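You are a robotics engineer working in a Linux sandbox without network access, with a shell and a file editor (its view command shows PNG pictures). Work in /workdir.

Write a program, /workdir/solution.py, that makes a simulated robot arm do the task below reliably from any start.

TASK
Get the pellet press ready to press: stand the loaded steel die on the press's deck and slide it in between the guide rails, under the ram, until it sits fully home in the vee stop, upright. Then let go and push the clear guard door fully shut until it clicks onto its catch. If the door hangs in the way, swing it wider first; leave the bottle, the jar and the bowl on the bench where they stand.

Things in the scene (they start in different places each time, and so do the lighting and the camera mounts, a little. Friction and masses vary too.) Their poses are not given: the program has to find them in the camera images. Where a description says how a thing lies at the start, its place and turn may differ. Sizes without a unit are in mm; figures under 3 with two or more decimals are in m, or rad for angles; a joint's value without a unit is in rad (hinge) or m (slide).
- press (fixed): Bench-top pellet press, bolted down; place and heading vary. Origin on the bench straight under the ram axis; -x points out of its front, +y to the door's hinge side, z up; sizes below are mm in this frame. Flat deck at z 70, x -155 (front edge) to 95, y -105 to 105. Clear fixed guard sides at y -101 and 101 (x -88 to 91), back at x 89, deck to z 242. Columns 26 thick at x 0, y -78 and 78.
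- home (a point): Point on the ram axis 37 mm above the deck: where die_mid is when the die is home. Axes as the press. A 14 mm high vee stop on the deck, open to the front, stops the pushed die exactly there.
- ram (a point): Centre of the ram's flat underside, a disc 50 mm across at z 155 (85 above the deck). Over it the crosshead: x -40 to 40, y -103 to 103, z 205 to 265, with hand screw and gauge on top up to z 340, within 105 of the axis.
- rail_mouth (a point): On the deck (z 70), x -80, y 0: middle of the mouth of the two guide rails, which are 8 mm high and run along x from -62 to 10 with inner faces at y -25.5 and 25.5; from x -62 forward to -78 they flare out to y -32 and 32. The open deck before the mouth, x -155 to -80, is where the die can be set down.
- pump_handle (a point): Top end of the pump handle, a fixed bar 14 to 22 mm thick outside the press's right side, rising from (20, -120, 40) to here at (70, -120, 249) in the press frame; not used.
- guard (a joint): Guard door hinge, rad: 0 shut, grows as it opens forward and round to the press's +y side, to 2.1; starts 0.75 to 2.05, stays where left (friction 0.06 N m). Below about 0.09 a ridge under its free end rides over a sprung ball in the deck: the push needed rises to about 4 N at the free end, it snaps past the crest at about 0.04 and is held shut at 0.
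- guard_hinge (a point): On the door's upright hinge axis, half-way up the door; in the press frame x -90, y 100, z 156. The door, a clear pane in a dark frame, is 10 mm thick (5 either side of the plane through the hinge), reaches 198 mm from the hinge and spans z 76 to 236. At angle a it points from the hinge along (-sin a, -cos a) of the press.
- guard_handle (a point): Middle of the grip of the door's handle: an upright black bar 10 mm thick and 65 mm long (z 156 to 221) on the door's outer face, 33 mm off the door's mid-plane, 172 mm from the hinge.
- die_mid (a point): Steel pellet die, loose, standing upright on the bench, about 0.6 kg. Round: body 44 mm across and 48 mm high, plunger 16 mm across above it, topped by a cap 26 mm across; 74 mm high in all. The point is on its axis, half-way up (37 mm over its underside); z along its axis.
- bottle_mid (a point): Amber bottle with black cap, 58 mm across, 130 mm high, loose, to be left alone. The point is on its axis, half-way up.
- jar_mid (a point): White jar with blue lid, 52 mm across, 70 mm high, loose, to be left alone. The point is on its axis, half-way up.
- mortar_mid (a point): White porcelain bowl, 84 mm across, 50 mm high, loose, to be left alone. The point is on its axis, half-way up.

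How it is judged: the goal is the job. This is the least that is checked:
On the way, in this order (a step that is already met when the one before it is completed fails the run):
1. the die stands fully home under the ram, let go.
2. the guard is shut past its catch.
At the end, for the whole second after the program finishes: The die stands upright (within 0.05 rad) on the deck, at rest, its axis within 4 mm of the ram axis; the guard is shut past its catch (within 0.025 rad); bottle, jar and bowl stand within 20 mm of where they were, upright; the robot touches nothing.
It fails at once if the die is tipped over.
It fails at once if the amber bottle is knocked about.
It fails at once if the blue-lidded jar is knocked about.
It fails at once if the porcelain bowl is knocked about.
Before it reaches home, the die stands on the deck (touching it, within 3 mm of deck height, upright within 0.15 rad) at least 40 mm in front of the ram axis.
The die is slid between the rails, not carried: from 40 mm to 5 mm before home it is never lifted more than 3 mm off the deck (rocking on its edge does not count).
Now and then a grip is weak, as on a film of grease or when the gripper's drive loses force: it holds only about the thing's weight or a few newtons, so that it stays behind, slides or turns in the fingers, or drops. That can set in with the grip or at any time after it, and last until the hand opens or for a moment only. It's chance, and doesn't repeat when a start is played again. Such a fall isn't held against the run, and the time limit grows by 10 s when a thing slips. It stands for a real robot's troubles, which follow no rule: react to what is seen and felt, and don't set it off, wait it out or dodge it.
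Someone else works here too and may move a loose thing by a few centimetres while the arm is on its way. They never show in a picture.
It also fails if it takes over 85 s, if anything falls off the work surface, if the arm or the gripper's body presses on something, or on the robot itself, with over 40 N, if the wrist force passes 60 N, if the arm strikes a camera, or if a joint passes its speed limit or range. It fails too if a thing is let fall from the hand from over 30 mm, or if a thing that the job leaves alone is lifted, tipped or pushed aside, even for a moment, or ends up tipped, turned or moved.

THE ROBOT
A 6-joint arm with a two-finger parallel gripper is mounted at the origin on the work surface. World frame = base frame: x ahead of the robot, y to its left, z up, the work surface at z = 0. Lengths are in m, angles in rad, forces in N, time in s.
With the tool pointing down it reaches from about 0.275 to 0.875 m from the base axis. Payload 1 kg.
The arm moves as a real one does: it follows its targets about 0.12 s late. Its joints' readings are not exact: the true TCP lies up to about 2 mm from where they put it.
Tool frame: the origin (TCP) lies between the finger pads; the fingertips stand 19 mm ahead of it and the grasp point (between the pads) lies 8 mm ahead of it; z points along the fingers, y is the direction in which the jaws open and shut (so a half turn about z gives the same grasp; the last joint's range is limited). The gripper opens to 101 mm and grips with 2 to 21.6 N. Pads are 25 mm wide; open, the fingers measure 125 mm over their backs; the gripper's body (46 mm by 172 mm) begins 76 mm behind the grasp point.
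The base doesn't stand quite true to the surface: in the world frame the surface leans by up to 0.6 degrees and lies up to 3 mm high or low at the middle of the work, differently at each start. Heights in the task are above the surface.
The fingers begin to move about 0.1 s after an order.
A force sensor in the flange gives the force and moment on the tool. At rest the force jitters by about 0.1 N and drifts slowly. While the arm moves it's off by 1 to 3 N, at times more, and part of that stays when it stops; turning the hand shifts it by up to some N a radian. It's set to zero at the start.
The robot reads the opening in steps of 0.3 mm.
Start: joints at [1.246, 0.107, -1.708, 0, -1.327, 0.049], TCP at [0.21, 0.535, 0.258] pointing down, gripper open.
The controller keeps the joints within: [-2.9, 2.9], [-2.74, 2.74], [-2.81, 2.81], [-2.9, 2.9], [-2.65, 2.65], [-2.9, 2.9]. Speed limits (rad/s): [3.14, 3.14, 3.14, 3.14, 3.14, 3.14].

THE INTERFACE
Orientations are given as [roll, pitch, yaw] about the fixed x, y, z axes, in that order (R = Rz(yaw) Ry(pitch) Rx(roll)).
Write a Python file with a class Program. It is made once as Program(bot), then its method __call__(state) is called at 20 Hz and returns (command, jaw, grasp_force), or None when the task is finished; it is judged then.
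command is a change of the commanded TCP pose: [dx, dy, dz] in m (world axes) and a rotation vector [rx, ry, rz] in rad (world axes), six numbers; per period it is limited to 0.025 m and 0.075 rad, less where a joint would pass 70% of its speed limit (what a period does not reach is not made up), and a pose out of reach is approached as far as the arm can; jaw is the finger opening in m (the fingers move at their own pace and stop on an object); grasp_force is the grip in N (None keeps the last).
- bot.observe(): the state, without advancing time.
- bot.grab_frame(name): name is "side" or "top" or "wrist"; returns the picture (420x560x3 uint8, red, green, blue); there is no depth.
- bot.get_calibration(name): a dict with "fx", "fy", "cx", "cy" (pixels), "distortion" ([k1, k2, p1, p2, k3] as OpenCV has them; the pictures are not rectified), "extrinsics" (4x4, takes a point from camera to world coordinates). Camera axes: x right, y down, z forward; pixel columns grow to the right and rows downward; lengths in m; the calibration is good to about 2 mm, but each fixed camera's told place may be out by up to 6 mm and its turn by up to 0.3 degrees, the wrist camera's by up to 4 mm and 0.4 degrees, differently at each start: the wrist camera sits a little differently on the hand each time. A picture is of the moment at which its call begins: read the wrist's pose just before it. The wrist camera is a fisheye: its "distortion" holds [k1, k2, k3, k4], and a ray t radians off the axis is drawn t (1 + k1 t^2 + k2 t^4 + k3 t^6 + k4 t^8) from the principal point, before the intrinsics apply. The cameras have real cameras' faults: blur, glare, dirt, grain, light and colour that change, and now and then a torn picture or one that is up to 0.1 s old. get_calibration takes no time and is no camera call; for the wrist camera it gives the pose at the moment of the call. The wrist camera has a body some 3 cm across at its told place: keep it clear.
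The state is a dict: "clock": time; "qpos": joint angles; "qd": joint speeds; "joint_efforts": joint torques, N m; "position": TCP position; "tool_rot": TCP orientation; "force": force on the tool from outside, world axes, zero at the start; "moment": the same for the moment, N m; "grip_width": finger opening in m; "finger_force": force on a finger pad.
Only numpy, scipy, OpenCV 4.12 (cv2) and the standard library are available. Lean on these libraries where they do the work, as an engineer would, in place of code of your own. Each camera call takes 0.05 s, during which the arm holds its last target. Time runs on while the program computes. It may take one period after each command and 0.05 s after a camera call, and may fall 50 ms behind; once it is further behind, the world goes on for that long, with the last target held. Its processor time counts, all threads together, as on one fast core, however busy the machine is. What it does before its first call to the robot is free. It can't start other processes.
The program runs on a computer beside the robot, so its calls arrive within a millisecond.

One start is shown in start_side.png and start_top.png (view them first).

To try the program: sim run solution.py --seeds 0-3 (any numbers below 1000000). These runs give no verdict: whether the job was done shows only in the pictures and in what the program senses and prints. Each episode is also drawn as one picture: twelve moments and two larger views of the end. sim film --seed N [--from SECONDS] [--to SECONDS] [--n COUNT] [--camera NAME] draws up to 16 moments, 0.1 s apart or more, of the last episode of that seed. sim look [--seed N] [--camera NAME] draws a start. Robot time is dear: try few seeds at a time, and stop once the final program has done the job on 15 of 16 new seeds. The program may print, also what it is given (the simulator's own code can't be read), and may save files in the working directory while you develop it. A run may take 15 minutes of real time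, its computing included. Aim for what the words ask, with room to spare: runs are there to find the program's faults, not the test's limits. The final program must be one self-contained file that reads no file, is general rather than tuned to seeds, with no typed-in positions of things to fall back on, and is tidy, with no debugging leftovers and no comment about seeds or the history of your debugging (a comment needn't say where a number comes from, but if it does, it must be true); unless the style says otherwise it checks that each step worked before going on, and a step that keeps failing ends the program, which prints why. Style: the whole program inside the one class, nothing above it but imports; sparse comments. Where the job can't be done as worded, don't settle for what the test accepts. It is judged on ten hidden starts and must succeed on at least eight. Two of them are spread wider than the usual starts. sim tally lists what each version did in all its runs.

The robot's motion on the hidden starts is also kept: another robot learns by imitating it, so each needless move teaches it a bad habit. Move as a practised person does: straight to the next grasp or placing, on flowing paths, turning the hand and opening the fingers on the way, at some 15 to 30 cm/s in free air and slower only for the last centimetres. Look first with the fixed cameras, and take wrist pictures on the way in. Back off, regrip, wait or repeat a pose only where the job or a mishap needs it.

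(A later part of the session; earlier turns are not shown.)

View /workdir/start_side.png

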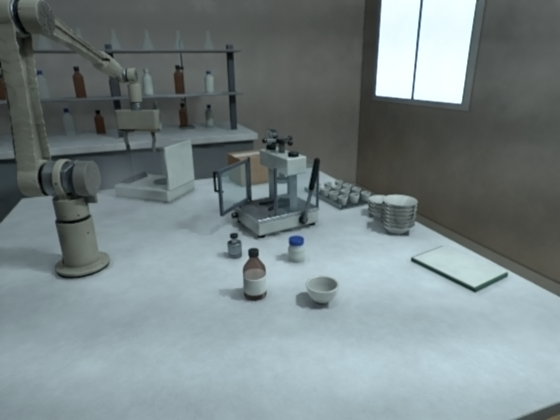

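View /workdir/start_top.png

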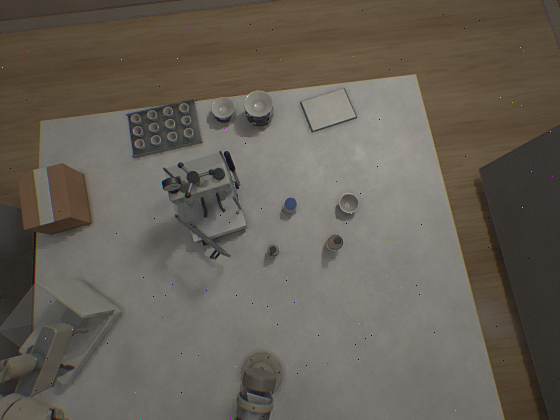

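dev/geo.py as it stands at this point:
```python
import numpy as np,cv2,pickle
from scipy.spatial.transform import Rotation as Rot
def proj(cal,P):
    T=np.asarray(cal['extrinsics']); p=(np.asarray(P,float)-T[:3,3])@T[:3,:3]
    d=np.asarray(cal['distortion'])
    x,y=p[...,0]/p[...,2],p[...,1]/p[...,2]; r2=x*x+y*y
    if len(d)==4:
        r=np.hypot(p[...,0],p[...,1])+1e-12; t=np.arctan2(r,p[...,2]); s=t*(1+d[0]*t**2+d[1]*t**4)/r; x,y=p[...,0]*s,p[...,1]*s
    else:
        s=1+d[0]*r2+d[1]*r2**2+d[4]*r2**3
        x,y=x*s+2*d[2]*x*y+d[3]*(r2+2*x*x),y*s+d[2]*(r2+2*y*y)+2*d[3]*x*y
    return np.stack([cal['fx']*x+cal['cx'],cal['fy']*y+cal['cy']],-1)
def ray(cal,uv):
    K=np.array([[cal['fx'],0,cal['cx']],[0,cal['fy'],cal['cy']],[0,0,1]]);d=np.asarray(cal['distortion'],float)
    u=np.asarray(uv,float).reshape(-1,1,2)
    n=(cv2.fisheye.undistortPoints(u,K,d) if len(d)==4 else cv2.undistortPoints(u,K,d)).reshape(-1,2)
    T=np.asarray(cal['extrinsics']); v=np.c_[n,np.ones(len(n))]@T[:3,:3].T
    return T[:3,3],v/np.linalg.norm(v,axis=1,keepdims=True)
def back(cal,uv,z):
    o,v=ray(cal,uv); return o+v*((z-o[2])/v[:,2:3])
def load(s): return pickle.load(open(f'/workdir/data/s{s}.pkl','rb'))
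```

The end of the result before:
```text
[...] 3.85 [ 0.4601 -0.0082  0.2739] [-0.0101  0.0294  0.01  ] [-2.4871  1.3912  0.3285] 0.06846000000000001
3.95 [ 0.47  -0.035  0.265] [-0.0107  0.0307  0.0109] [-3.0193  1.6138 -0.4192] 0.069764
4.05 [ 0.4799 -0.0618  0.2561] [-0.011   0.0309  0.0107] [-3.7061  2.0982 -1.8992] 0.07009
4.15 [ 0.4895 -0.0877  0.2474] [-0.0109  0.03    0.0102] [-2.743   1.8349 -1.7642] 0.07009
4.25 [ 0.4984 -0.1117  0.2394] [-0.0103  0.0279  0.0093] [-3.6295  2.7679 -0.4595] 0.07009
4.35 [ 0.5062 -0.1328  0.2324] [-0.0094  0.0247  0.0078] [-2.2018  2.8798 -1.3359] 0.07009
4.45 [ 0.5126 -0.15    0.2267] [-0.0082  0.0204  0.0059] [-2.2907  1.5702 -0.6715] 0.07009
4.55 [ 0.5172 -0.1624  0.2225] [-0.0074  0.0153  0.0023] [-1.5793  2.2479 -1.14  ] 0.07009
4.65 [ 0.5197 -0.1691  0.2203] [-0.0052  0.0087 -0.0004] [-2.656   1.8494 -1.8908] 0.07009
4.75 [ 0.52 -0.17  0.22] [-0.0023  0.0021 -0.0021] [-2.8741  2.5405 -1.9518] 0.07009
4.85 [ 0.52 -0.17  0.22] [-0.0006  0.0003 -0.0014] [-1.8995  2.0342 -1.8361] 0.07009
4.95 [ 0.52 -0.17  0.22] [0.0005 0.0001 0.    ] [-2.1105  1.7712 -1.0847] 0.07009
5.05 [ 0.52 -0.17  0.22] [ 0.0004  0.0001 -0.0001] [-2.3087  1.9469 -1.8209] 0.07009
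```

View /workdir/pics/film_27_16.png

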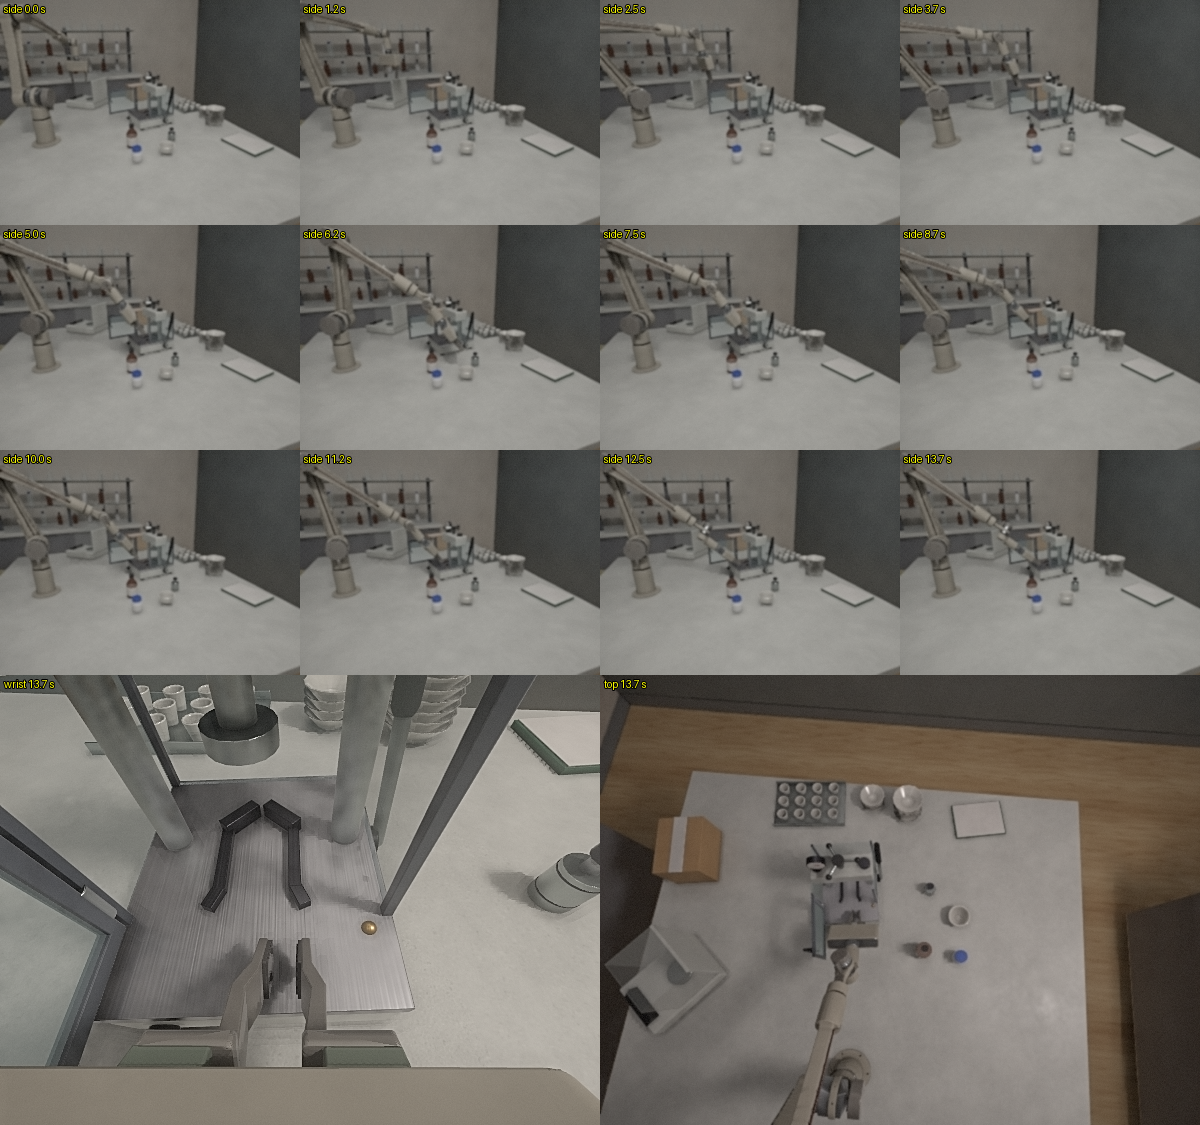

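```bash
cd /workdir; cat > dev/kin2.py <<'E'
import sys; sys.path.insert(0,'dev')
from geo import *
np.set_printoptions(precision=4,suppress=True,linewidth=150)
l,p=pickle.load(open('data/ex1.pkl','rb'))
Q=np.array([x[0]['qpos'] for x in l]);P=np.array([x[0]['position'] for x in l]);R=Rot.from_euler('xyz',[x[0]['tool_rot'] for x in l])
q=Q*[1,1,-1,1,-1,1]
r1=Rot.from_euler('z',q[:,0]);r2=r1*Rot.from_euler('y',q[:,1]);r3=r2*Rot.from_euler('y',q[:,2]);r4=r3*Rot.from_euler('z',q[:,3]);r5=r4*Rot.from_euler('y',q[:,4])
A=np.concatenate([r1.as_matrix(),r2.as_matrix()[:,:,[0,2]],r3.as_matrix()[:,:,[0,2]],r4.as_matrix()[:,:,[0,1]],r5.as_matrix()[:,:,[0]],R.as_matrix()],2).reshape(-1,13)
x=np.linalg.lstsq(A,P.ravel(),rcond=None)[0];print(x,np.abs(A@x-P.ravel()).max())
E
python3 dev/kin2.py
```

```text
[-0.      0.0127  0.2654  0.      0.4095  0.      0.5468 -0.     -0.0409  0.      0.     -0.      0.2831] 7.216449660063518e-16
```

```bash
cd /workdir; cat > dev/rect.py <<'E'
import sys; sys.path.insert(0,'dev')
from geo import *
l,p=pickle.load(open('data/ex1.pkl','rb'))
h=.135
out=[]
for k,z in ((3,.082),(4,.082),(5,.082)):
    st,cal,im,_=p[k]
    X,Y=np.meshgrid(np.arange(.06,-.16,-.00025),np.arange(.07,-.07,-.00025),indexing='ij')
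    P=np.stack([.68+np.cos(h)*X-np.sin(h)*Y,.07+np.sin(h)*X+np.cos(h)*Y,X*0+z],-1)
    uv=proj(cal,P).astype('f4');r=cv2.remap(im,uv[...,0],uv[...,1],cv2.INTER_CUBIC)
    r=np.clip(r*1.8,0,255).astype('u1')
    r[::40,::4]=(255,0,0);r[::4,::40]=(255,0,0);r[240,::2]=(0,255,0);r[::2,280]=(0,255,0)
    out.append(r)
cv2.imwrite('pics/z.png',np.hstack(out)[...,::-1])
a=cv2.resize(p[2][2][130:260,190:320],None,fx=6,fy=6,interpolation=cv2.INTER_CUBIC);b=cv2.resize(p[5][2][240:370,190:320],None,fx=6,fy=6,interpolation=cv2.INTER_CUBIC)
cv2.imwrite('pics/z2.png',np.clip(np.hstack([a,b])*1.6,0,255)[...,::-1])
E
python3 dev/rect.py
```

View /workdir/pics/z.png

View /workdir/pics/z2.png

```text
[ WARN:0@0.593] global loadsave.cpp:1063 imwrite_ Unsupported depth image for selected encoder is fallbacked to CV_8U.
```

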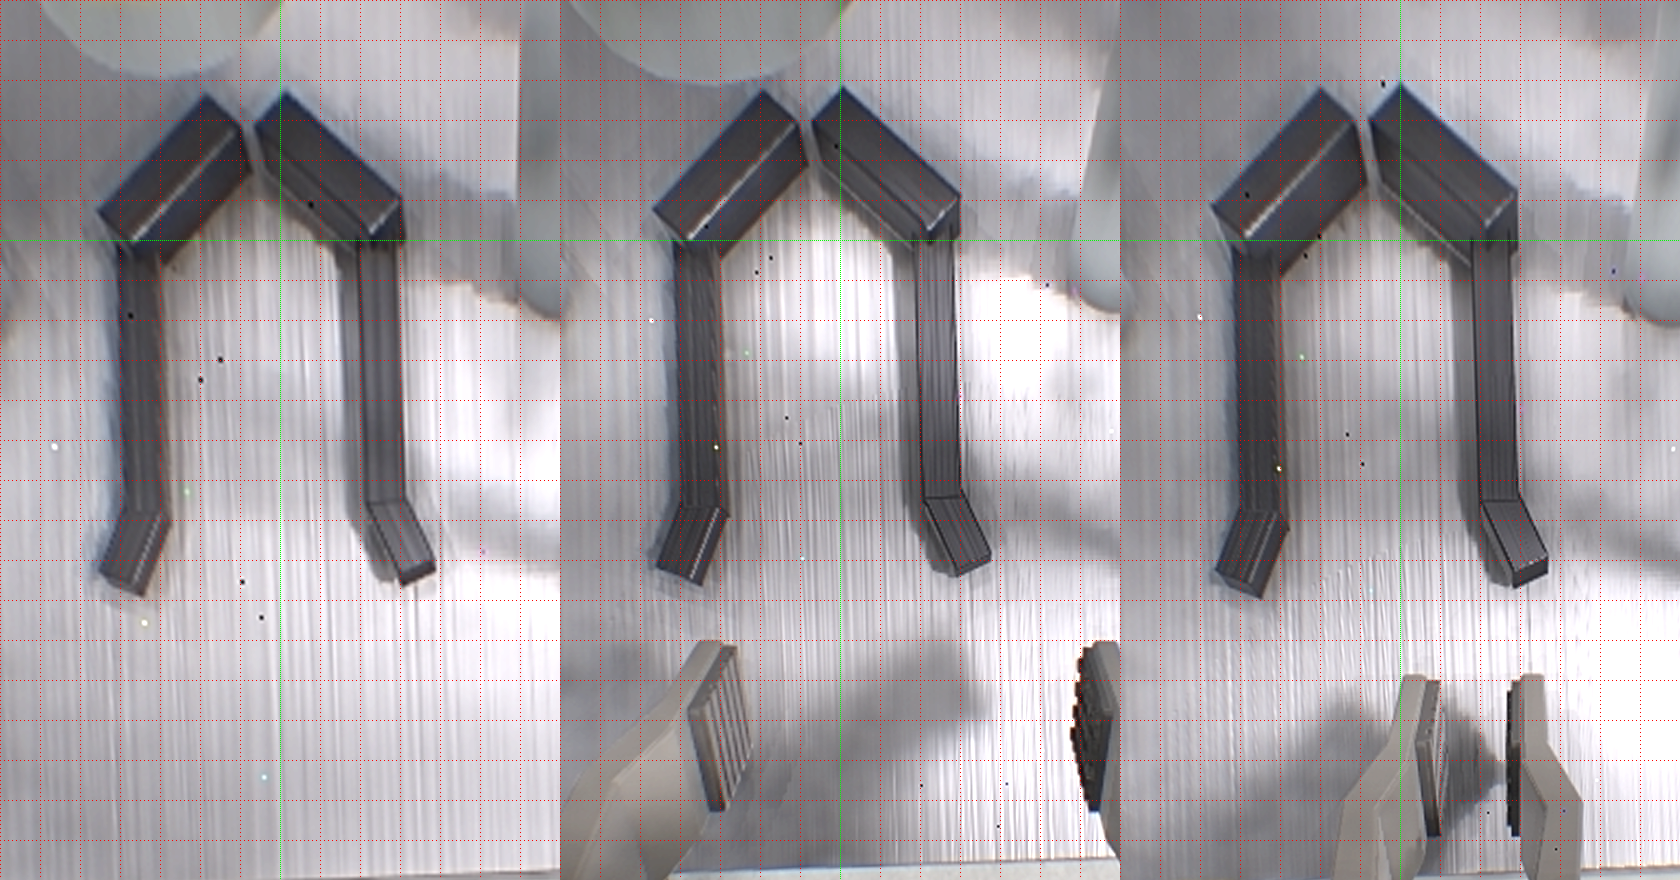

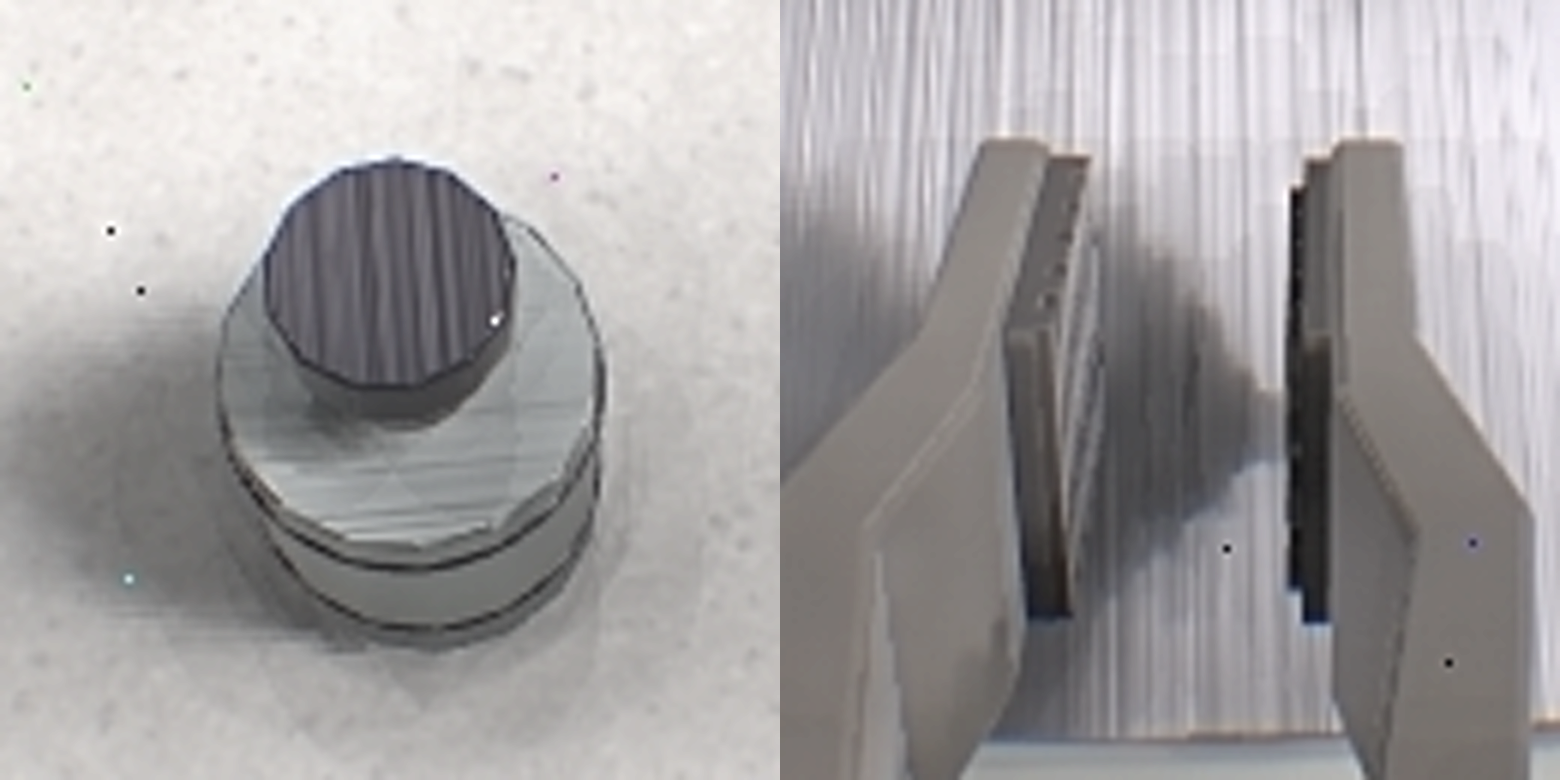

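```bash
cd /workdir; cat > dev/per.py <<'E'
import cv2
import numpy as np
from scipy import ndimage, optimize


class Program:
    HINGE = np.array([-0.090, 0.100, 0.0])
    # ---- vision
    @staticmethod
    def project(view, points):
        cal = view["cal"]
        pose, d = np.asarray(cal["extrinsics"]), cal["distortion"]
        x, y, z = np.moveaxis((points - pose[:3, 3]) @ pose[:3, :3], -1, 0)
        if len(d) == 4:
            r = np.hypot(x, y) + 1e-9
            t = np.arctan2(r, z)
            scale = t * np.polyval([*d[::-1], 1], t * t) / r
        else:
            r2 = np.minimum((x * x + y * y) / (z * z), 1.5)
            scale = np.polyval([d[4], d[1], d[0], 1], r2) / z
        return cal["fx"] * x * scale + cal["cx"], cal["fy"] * y * scale + cal["cy"]

    def sample(self, view, layer, points):
        u, v = self.project(view, points)
        flat = (-1, u.shape[-1])
        maps = [c.reshape(flat).astype(np.float32) for c in (u, v)]
        return cv2.remap(view[layer], *maps, cv2.INTER_LINEAR, borderMode=cv2.BORDER_REPLICATE).reshape(u.shape)

    @staticmethod
    def develop(image, cal):
        rgb = np.log(cv2.medianBlur(image, 3).astype(np.float32) + 8)
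        red, green, blue = cv2.split(cv2.GaussianBlur(rgb, (0, 0), 0.7))
        grey = (red + green + blue) / 3
        dark = cv2.morphologyEx(grey, cv2.MORPH_BLACKHAT, np.ones((15, 15), np.uint8))
        return {"cal": cal, "grey": grey, "dark": cv2.GaussianBlur(np.minimum(dark, 0.9), (0, 0), 0.7),
                "blue": blue - (red + green) / 2, "amber": red - (green + blue) / 2}

    @staticmethod
    def placed(pose, points):
        x, y, z, yaw = pose
        c, s = np.cos(yaw), np.sin(yaw)
        return np.asarray(points) @ np.array([[c, s, 0], [-s, c, 0], [0, 0, 1]]) + [x, y, z]

    @staticmethod
    def ring(radius, z, n=16):
        a = np.arange(n) * 2 * np.pi / n
        return np.c_[radius * np.cos(a), radius * np.sin(a), np.full(n, z)]

    def press_marks(self):
        line = np.linspace
        dark = [line((-60, s * 30.5, 76), (-25, s * 30.5, 76), 4) for s in (-1, 1)]
        dark += [[(-74, -35, 76), (-74, 35, 76), (-52, 30, 308), (52, 30, 308), (0, -60, 308), (20, -120, 40),
                  (-172, 66, 35), (0, 58, 333), (0, 82, 333)], line((50, -120, 165), (68, -120, 240), 5),
                 self.ring(10, 312, 4), self.ring(10, 275, 4) + (0, -78, 0)]
        light = [line((-75, y, 70), (-35, y, 70), 3) for y in (-54, -9, 9, 54)]
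        light += [[(-28, -25, 265), (-28, -55, 265), (28, -25, 265), (28, -55, 265), (-110, -30, 70), (-110, 10, 70)],
                  line((50, -145, 165), (68, -145, 240), 3)]
        dark, light = np.vstack(dark) / 1e3, np.vstack(light) / 1e3
        return np.vstack([dark, light]), np.r_[np.full(len(dark), 1 / len(dark)), np.full(len(light), -0.8 / len(light))]

    def find_press(self, top):
        marks, weight = self.press_marks()
        step, reach = 0.005, 45
        xs, ys = np.arange(0.1, 1.15, step), np.arange(-0.7, 0.7, step)
        grid = np.stack(np.meshgrid(xs, ys, [0.0], indexing="ij"), -1)[:, :, 0]
        levels = np.round(marks[:, 2] / 0.015) * 0.015
        plan = {z: cv2.GaussianBlur(self.sample(top, "dark", grid + (0, 0, z)), (0, 0), 0.7) for z in set(levels)}
        best = (-1, None)
        for yaw in np.arange(-1.0, 1.01, 0.05):
            shifts = np.round(self.placed((0, 0, 0, yaw), marks)[:, :2] / step).astype(int) + reach
            score = sum(np.float32(w) * plan[z][i:i - 2 * reach, j:j - 2 * reach]
                        for w, z, (i, j) in zip(weight, levels, shifts))
            i, j = np.unravel_index(score.argmax(), score.shape)
            if score[i, j] > best[0]:
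                best = (score[i, j], np.array([xs[i + reach], ys[j + reach], 0, yaw]))
        fit = lambda pose: self.sample(top, "dark", self.placed(pose, marks)) @ weight
        return self.climb(fit, best[1], [0.004, 0.004, 0, 0.03])

    @staticmethod
    def climb(score, start, steps):
        axes = np.diag(steps)[np.flatnonzero(steps)]
        n = len(axes)
        result = optimize.minimize(lambda u: -score(start + u @ axes), np.zeros(n), method="Nelder-Mead", options={
            "initial_simplex": np.vstack([np.zeros(n), np.eye(n)]), "xatol": 0.04, "fatol": 1, "maxfev": 120})
        return start + result.x @ axes, -result.fun

    def on_door(self, angle, points):
        """World place of door points given as (out of the outer face, along the door, up)."""
        return self.placed(self.press, self.placed((*self.HINGE, angle), np.asarray(points) * (-1, -1, 1)))

    def find_door(self, views):
        line = np.linspace
        bars = np.vstack([line((0, 50, 231), (0, 193, 231), 12), line((0, 50, 81), (0, 193, 81), 12),
                          line((0, 193, 90), (0, 193, 222), 10), line((33, 172, 160), (33, 172, 217), 6)]) / 1e3
        angles = np.arange(-0.1, 2.2, 0.01)
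        points = np.array([self.on_door(a, bars) for a in angles])
        score = sum(w * np.minimum(self.sample(v, "dark", points), 0.5).mean(1) for v, w in views)
        self.dbg = score
        return angles[score.argmax()], score.max()

    def likeness(self, view, name, places):
        """How much the picture looks like the named thing standing at each place."""
        def at(layer, offsets):
            return self.sample(view, layer, places[:, None] + np.asarray(offsets) / 1e3)

        def step(layer, inner, outer, cap):
            return np.clip(at(layer, inner) - at(layer, outer), -cap, cap).mean(1) / cap

        ring = self.ring
        sight = places.mean(0) - view["cal"]["extrinsics"][:3, 3]
        if -sight[2] > 0.5 * np.hypot(*sight[:2]):
            if name == "jar":
                return step("blue", ring(17, 70), ring(34, 70), 0.3)
            if name == "bottle":
                return 0.7 * step("amber", ring(22, 98), ring(40, 98), 0.15) + 0.3 * step("grey", ring(20, 130), ring(7, 130), 0.3)
            if name == "bowl":
                rim = at("grey", ring(40, 50, 24))
                drop = np.minimum(rim - at("grey", ring(33, 50, 24)), rim - at("grey", ring(47, 50, 24)) + 0.04)
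                return np.clip(drop / 0.12, -1, 1).mean(1)
            return (0.5 * step("grey", ring(18, 72), ring(8, 72), 0.35) + 0.5 * step("grey", ring(32, 60), ring(5, 72), 0.7))
        across = np.array([-sight[1], sight[0], 0]) / np.hypot(*sight[:2])
        pair = lambda r, *zs: [s * r * across + (0, 0, z) for z in zs for s in (-1, 1)]
        if name == "jar":
            return step("blue", pair(14, 60, 68), pair(36, 60, 68), 0.3)
        if name == "bottle":
            return step("amber", pair(12, 85, 95), pair(40, 85, 95), 0.2)
        if name == "bowl":
            return step("grey", pair(48, 15, 25), pair(26, 15, 25), 0.2)
        return 0.6 * step("grey", pair(22, 68, 72), pair(4, 68, 72), 0.6) + 0.4 * step("grey", pair(32, 15, 35), pair(13, 15, 35), 0.3)

    def find_things(self, top, side):
        xs, ys = np.arange(0.15, 0.9, 0.005), np.arange(-0.65, 0.45, 0.005)
        places = np.stack(np.meshgrid(xs, ys, [0.0]), -1).reshape(-1, 3)
        local = self.placed((0, 0, 0, -self.press[3]), places - self.press[:3])
        free = (np.abs(local[:, 0] + 0.03) > 0.15) | (np.abs(local[:, 1]) > 0.15)
        free &= np.hypot(places[:, 0], places[:, 1]) < 0.88
        things = {}; self.sc = {}
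        for name in ("jar", "bottle", "die", "bowl"):
            score = self.likeness(top, name, places[free])
            short = np.argsort(-score)[:400]
            cand = places[free][short]
            tot = score[short] + 0.6 * self.likeness(side, name, cand)
            things[name] = cand[tot.argmax()]
            far = np.linalg.norm(cand - things[name], axis=1) > 0.03
            self.sc[name] = (round(float(score[short][tot.argmax()]),2), round(float(tot.max()),2), round(float(tot[far].max()),2))
            free &= np.linalg.norm(places - things[name], axis=1) > 0.045
        return things
E
cat > dev/tper.py <<'E'
import sys,time; sys.path.insert(0,'dev')
from geo import *
from per import Program
np.set_printoptions(precision=3,suppress=True,linewidth=200)
ims=[];res={}
for s in range(24):
    d=load(s);p=Program();t=time.process_time()
    top,side=[p.develop(np.median(d[n],0).astype('u1'),d[n+'_cal']) for n in('top','side')]
    p.press,sc=p.find_press(top);t1=time.process_time()
    a,sa=p.find_door([(top,1),(side,.6)]);th=p.find_things(top,side)
    ang=np.arange(-.1,2.2,.01)
    print(s,p.press,round(sc,2),'door %.2f %.2f %.2f'%(a,sa,p.dbg[abs(ang-a)>.2].max()),p.sc,'%.2f %.2f'%(t1-t,time.process_time()-t1))
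    res[s]=(p.press,a,th)
    im=cv2.resize(d['top'][0][90:330,100:420,::-1],(480,360),interpolation=cv2.INTER_CUBIC)
    def dr(P,c):
        for u,v in proj(d['top_cal'],P): cv2.circle(im,(int((u-100+.5)*1.5),int((v-90+.5)*1.5)),1,c,-1)
    m,w=p.press_marks();dr(p.placed(p.press,m[w>0]),(0,255,0));dr(p.on_door(a,np.linspace((0,0,.231),(0,.198,.231),8)),(0,255,255))
    for n,r,z,c in(('jar',.03,.07,(255,255,0)),('bottle',.033,.1,(0,128,255)),('die',.02,.072,(0,0,255)),('bowl',.046,.05,(255,0,255))): dr(th[n]+p.ring(r,z,10),c)
    cv2.putText(im,str(s),(5,20),0,.7,(0,0,255),2);ims.append(im[40:320,40:440])
cv2.imwrite('pics/z.png',np.vstack([np.hstack(ims[i*4:i*4+4]) for i in range(6)]))
pickle.dump(res,open('data/res.pkl','wb'))
E
python3 dev/tper.py
```

View /workdir/pics/z.png

```text
0 [0.693 0.061 0.    0.012] 0.44 door 1.36 0.31 0.28 {'jar': (1.0, 1.6, 0.57), 'bottle': (0.61, 1.21, 0.66), 'die': (0.89, 1.37, 1.12), 'bowl': (0.24, 0.84, 0.41)} 0.12 0.43
1 [0.675 0.126 0.    0.426] 0.6 door 1.21 0.36 0.29 {'jar': (1.0, 1.56, 0.4), 'bottle': (0.92, 1.05, 0.44), 'die': (0.99, 1.28, 1.16), 'bowl': (0.14, 0.14, 0.12)} 0.10 0.42
2 [0.672 0.063 0.    0.028] 0.67 door 1.29 0.37 0.35 {'jar': (1.0, 1.6, 0.57), 'bottle': (0.77, 1.37, 0.66), 'die': (0.96, 1.4, 1.15), 'bowl': (0.07, 0.64, 0.63)} 0.11 0.40
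3 [0.654 0.055 0.    0.268] 0.59 door 1.23 0.47 0.40 {'jar': (1.0, 1.6, 0.51), 'bottle': (0.71, 1.24, 0.52), 'die': (0.89, 1.13, 0.94), 'bowl': (0.08, 0.68, 0.66)} 0.11 0.39
4 [0.698 0.079 0.    0.029] 0.75 door 1.35 0.35 0.30 {'jar': (1.0, 1.6, 0.54), 'bottle': (0.96, 1.38, 0.42), 'die': (0.84, 1.43, 1.24), 'bowl': (0.08, 0.42, 0.38)} 0.10 0.39
5 [0.694 0.102 0.    0.103] 0.64 door 0.98 0.36 0.35 {'jar': (1.0, 1.6, 0.7), 'bottle': (0.84, 1.44, 0.67), 'die': (0.97, 1.57, 1.25), 'bowl': (0.07, 0.67, 0.5)} 0.10 0.40
6 [0.68  0.067 0.    0.161] 0.74 door 1.30 0.35 0.32 {'jar': (1.0, 1.6, 0.4), 'bottle': (0.75, 1.24, 0.42), 'die': (0.96, 1.53, 0.96), 'bowl': (0.12, 0.45, 0.42)} 0.10 0.38
7 [0.681 0.111 0.    0.115] 0.62 door 1.32 0.39 0.35 {'jar': (1.0, 1.6, 0.4), 'bottle': (0.77, 1.28, 0.45), 'die': (0.92, 1.51, 1.28), 'bowl': (0.1, 0.65, 0.63)} 0.10 0.39
8 [0.672 0.117 0.    0.349] 0.75 door 1.24 0.35 0.26 {'jar': (1.0, 1.6, 0.35), 'bottle': (0.92, 1.22, 0.33), 'die': (0.87, 1.43, 1.0), 'bowl': (0.06, 0.57, 0.5)} 0.11 0.39
9 [0.705 0.065 0.    0.345] 0.7 door 1.21 0.45 0.34 {'jar': (1.0, 1.6, 0.57), 'bottle': (0.83, 1.32, 0.52), 'die': (0.91, 1.33, 1.02), 'bowl': (0.1, 0.7, 0.62)} 0.11 0.37
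10 [0.704 0.055 0.    0.055] 0.66 door 1.30 0.34 0.29 {'jar': (1.0, 1.6, 0.42), 'bottle': (0.8, 1.24, 0.49), 'die': (0.93, 1.52, 1.17), 'bowl': (0.15, 0.63, 0.54)} 0.10 0.40
11 [0.649 0.081 0.    0.035] 0.55 door 0.69 0.29 0.29 {'jar': (1.0, 1.6, 0.28), 'bottle': (0.77, 1.19, 0.59), 'die': (0.68, 1.21, 0.91), 'bowl': (0.05, 0.65, 0.47)} 0.11 0.39
12 [0.664 0.12  0.    0.094] 0.74 door 0.50 0.36 0.34 {'jar': (1.0, 1.6, 0.48), 'bottle': (0.86, 1.29, 0.35), 'die': (0.68, 1.21, 1.06), 'bowl': (0.11, 0.49, 0.48)} 0.10 0.38
13 [0.701 0.111 0.    0.116] 0.55 door 1.31 0.36 0.32 {'jar': (1.0, 1.6, 0.64), 'bottle': (0.78, 1.03, 0.41), 'die': (0.71, 1.17, 1.15), 'bowl': (0.12, 0.72, 0.66)} 0.11 0.36
14 [0.688 0.077 0.    0.395] 0.61 door 1.20 0.41 0.41 {'jar': (1.0, 1.6, 0.72), 'bottle': (0.66, 1.23, 0.42), 'die': (0.71, 1.31, 1.15), 'bowl': (0.09, 0.63, 0.39)} 0.10 0.39
15 [0.685 0.108 0.    0.01 ] 0.65 door 1.33 0.31 0.27 {'jar': (1.0, 1.6, 0.73), 'bottle': (0.72, 1.21, 0.39), 'die': (1.0, 1.16, 1.08), 'bowl': (0.11, 0.69, 0.66)} 0.11 0.39
16 [0.679 0.071 0.    0.157] 0.66 door 1.30 0.30 0.28 {'jar': (1.0, 1.6, 0.67), 'bottle': (0.92, 1.28, 0.46), 'die': (0.9, 1.5, 0.98), 'bowl': (0.19, 0.74, 0.68)} 0.11 0.38
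17 [0.689 0.058 0.    0.159] 0.7 door 1.26 0.43 0.37 {'jar': (1.0, 1.6, 0.73), 'bottle': (0.8, 1.3, 0.47), 'die': (0.99, 1.52, 1.28), 'bowl': (0.09, 0.6, 0.39)} 0.11 0.38
18 [0.672 0.099 0.    0.029] 0.71 door 1.78 0.31 0.30 {'jar': (1.0, 1.6, 0.53), 'bottle': (0.73, 1.33, 0.71), 'die': (0.92, 1.47, 1.08), 'bowl': (0.16, 0.52, 0.5)} 0.11 0.39
19 [0.673 0.12  0.    0.027] 0.67 door 0.78 0.33 0.28 {'jar': (1.0, 1.6, 0.47), 'bottle': (0.72, 1.32, 0.65), 'die': (0.69, 1.29, 1.2), 'bowl': (0.08, 0.63, 0.61)} 0.13 0.41
20 [0.665 0.075 0.    0.237] 0.68 door 1.25 0.33 0.28 {'jar': (1.0, 1.6, 0.6), 'bottle': (0.82, 1.22, 0.49), 'die': (0.88, 1.48, 1.21), 'bowl': (0.1, 0.7, 0.49)} 0.12 0.42
21 [0.7   0.096 0.    0.038] 0.62 door 1.30 0.40 0.37 {'jar': (1.0, 1.6, 0.73), 'bottle': (0.81, 0.8, 0.38), 'die': (0.92, 1.35, 1.35), 'bowl': (0.18, 0.78, 0.68)} 0.12 0.43
22 [0.67  0.055 0.    0.294] 0.65 door 1.22 0.44 0.42 {'jar': (1.0, 1.6, 0.65), 'bottle': (0.44, 1.04, 0.57), 'die': (0.89, 1.49, 1.09), 'bowl': (0.13, 0.73, 0.69)} 0.12 0.42
23 [0.686 0.088 0.    0.05 ] 0.67 door 0.36 0.37 0.35 {'jar': (1.0, 1.6, 0.38), 'bottle': (0.83, 1.28, 0.42), 'die': (0.88, 1.22, 1.12), 'bowl': (0.12, 0.65, 0.55)} 0.13 0.42
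```

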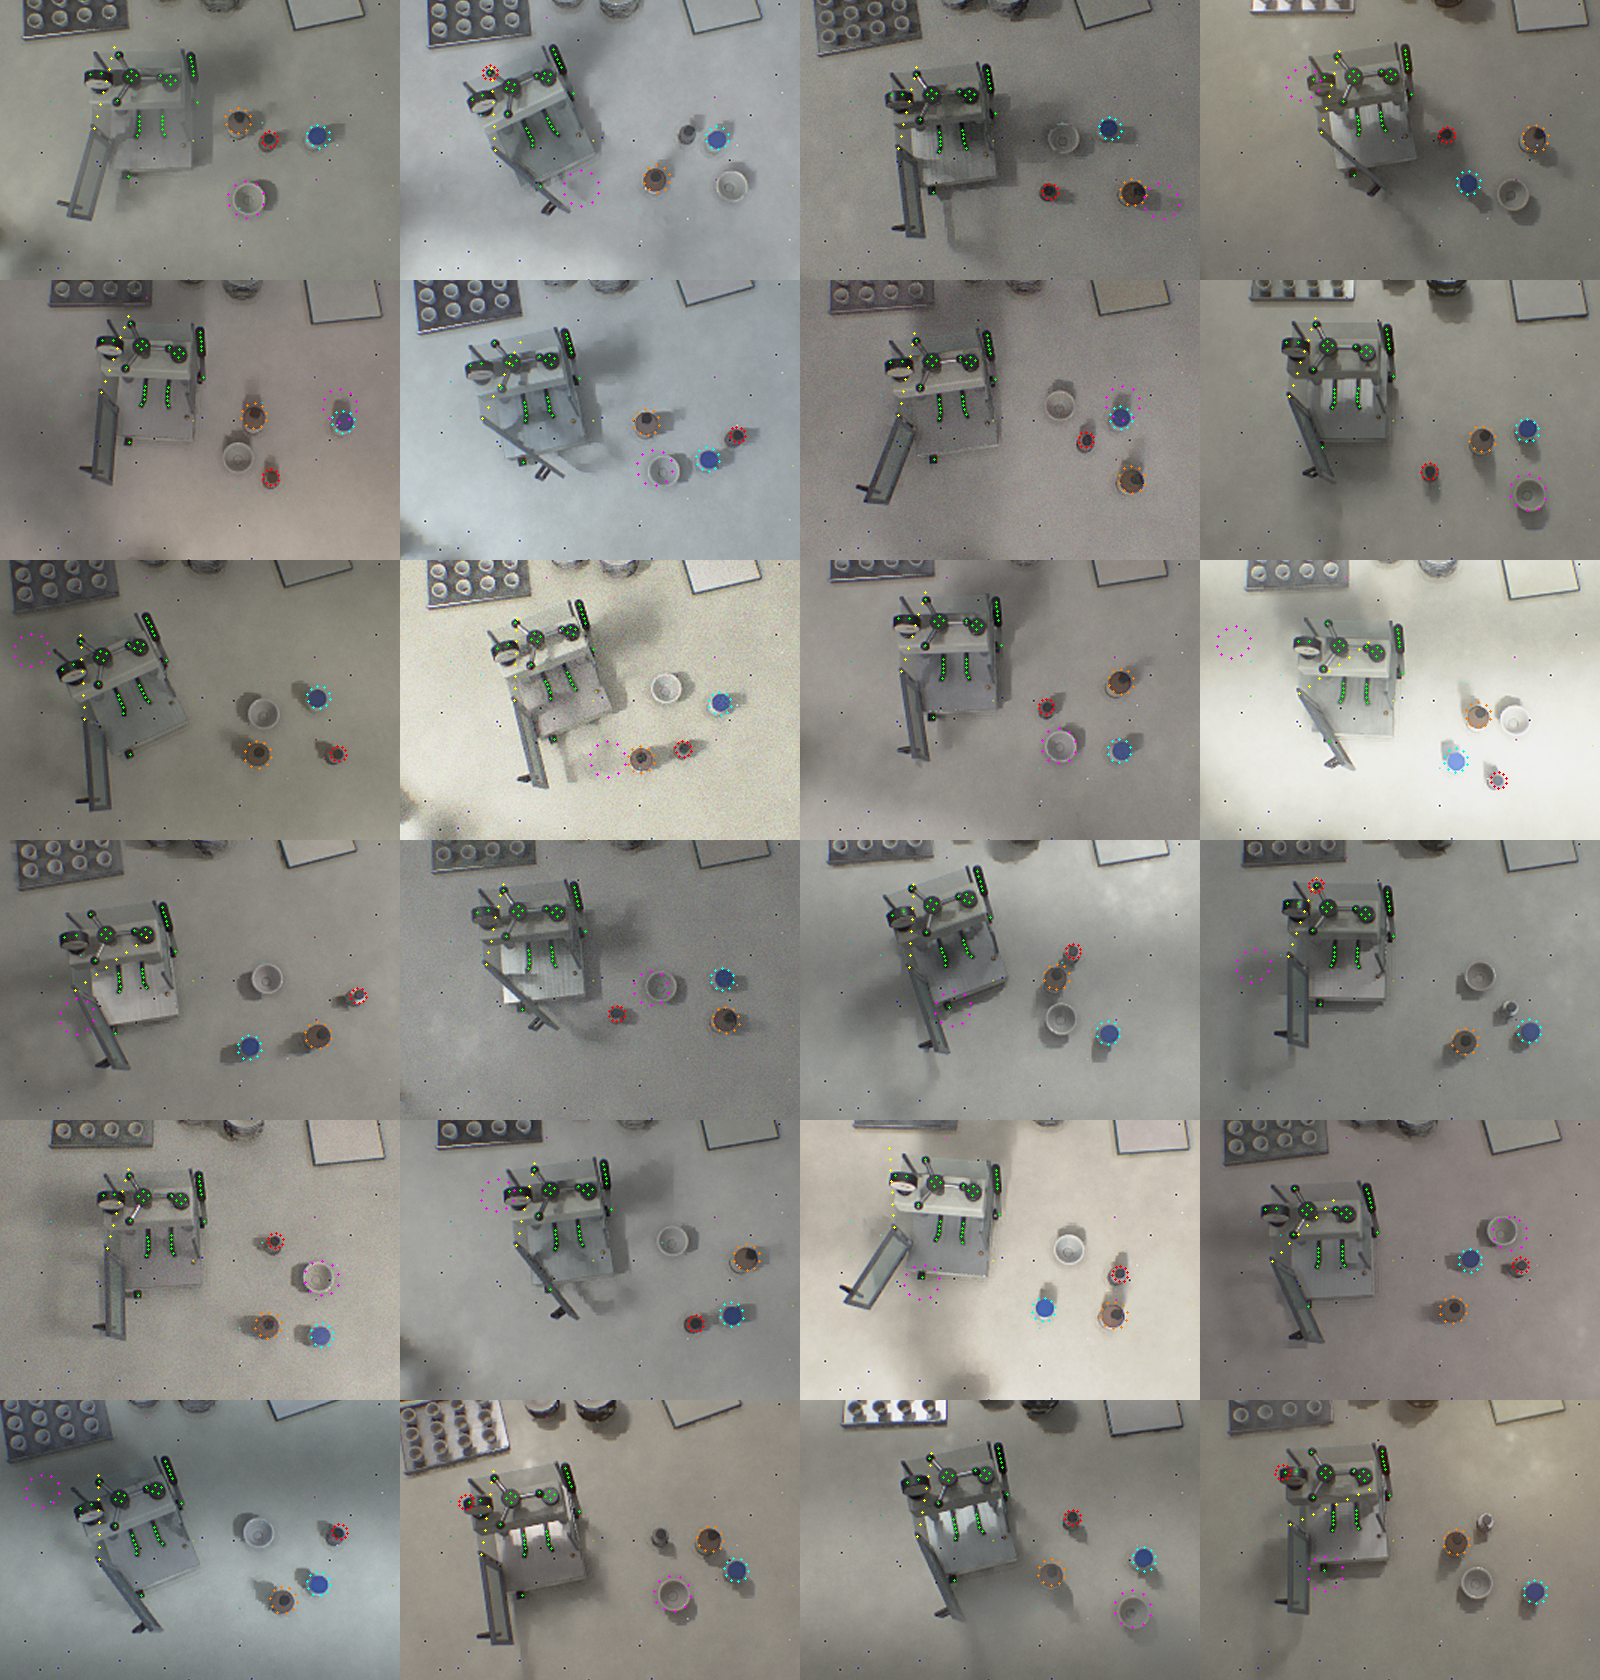

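```bash
cd /workdir; python3 - <<'E'
s=open('dev/per.py').read()
s=s.replace('''        rgb = np.log(cv2.medianBlur(image, 3).astype(np.float32) + 8)
        red, green, blue = cv2.split(cv2.GaussianBlur(rgb, (0, 0), 0.7))''','''        around = np.array([[1, 1, 1], [1, 0, 1], [1, 1, 1]], np.uint8)
        image = np.clip(image, cv2.erode(image, around), cv2.dilate(image, around))  # drops dead pixels
        red, green, blue = cv2.split(cv2.GaussianBlur(cv2.log(image.astype(np.float32) + 8), (0, 0), 0.6))''')
s=s.replace("(*self.HINGE, angle)","(*self.HINGE, -angle)")
s=s.replace('''                rim = at("grey", ring(40, 50, 24))
                drop = np.minimum(rim - at("grey", ring(33, 50, 24)), rim - at("grey", ring(47, 50, 24)) + 0.04)
                return np.clip(drop / 0.12, -1, 1).mean(1)''','''                return 0.6 * step("grey", ring(39, 50), ring(32, 50), 0.08) + 0.4 * step("grey", ring(39, 50), ring(46, 50), 0.08)''')
s=s.replace('''        local = self.placed((0, 0, 0, -self.press[3]), places - self.press[:3])
        free = (np.abs(local[:, 0] + 0.03) > 0.15) | (np.abs(local[:, 1]) > 0.15)
''','''        corners = [(x, y, z) for y in (-0.125, 0.11) for x, z in ((-0.175, 0.03), (0.1, 0), (0.1, 0.25), (0, 0.34))]
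        top["hidden"] = np.zeros_like(top["grey"])
        for part in (self.placed(self.press, corners),
                     self.on_door(self.door, [(o, r, z) for o in (-0.02, 0.045) for r in (0, 0.21) for z in (0.07, 0.24)])):
            outline = cv2.convexHull(np.int32(np.transpose(self.project(top, part))))
            cv2.fillConvexPoly(top["hidden"], outline, 1)
        free = self.sample(top, "hidden", (places + (0, 0, 0.07))[:, None])[:, 0] == 0
''').replace("0.005), np.arange(-0.65, 0.45, 0.005)","0.004), np.arange(-0.65, 0.45, 0.004)")
s=s.replace('''    @staticmethod
    def climb''','''    def align(self, view):
        """Shift a fixed camera's picture so that it shows the press where it is known to be."""
        marks, weight = self.press_marks()
        marks, cal = self.placed(self.press, marks[weight > 0]), view["cal"]

        def fit(centre):
            view["cal"] = dict(cal, cx=centre[0], cy=centre[1])
            return self.sample(view, "dark", marks).mean()

        fit(self.climb(fit, np.array([cal["cx"], cal["cy"]]), [2, 2])[0])
        print(view["cal"]["cx"]-cal["cx"],view["cal"]["cy"]-cal["cy"],end=' ')

    @staticmethod
    def climb''')
open('dev/per.py','w').write(s)
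s=open('dev/tper.py').read()
s=s.replace("a,sa=p.find_door([(top,1),(side,.6)]);","p.align(side);a,sa=p.find_door([(top,1),(side,.6)]);p.door=a;")
open('dev/tper.py','w').write(s)
E
sed -i 's/print(view\["cal"\]\["cx"\]-cal\["cx"\],view\["cal"\]\["cy"\]-cal\["cy"\]/print("%.1f %.1f |"%(view["cal"]["cx"]-cal["cx"],view["cal"]["cy"]-cal["cy"])/' dev/per.py; python3 dev/tper.py
```

View /workdir/pics/z.png

```text
-3.0 1.2 | 
Traceback (most recent call last):
  File "/workdir/dev/tper.py", line 10, in <module>
    p.align(side);a,sa=p.find_door([(top,1),(side,.6)]);p.door=a;th=p.find_things(top,side)
                                                                    ~~~~~~~~~~~~~^^^^^^^^^^
  File "/workdir/dev/per.py", line 151, in find_things
    free = self.sample(top, "hidden", (places + (0, 0, 0.07))[:, None])[:, 0] == 0
           ~~~~~~~~~~~^^^^^^^^^^^^^^^^^^^^^^^^^^^^^^^^^^^^^^^^^^^^^^^^^
  File "/workdir/dev/per.py", line 27, in sample
    return cv2.remap(view[layer], *maps, cv2.INTER_LINEAR, borderMode=cv2.BORDER_REPLICATE).reshape(u.shape)
           ~~~~~~~~~^^^^^^^^^^^^^^^^^^^^^^^^^^^^^^^^^^^^^^^^^^^^^^^^^^^^^^^^^^^^^^^^^^^^^^^
cv2.error: OpenCV(4.12.0) /io/opencv/modules/imgproc/src/imgwarp.cpp:1713: error: (-215:Assertion failed) dst.cols < SHRT_MAX && dst.rows < SHRT_MAX && src.cols < SHRT_MAX && src.rows < SHRT_MAX in function 'remap'
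```

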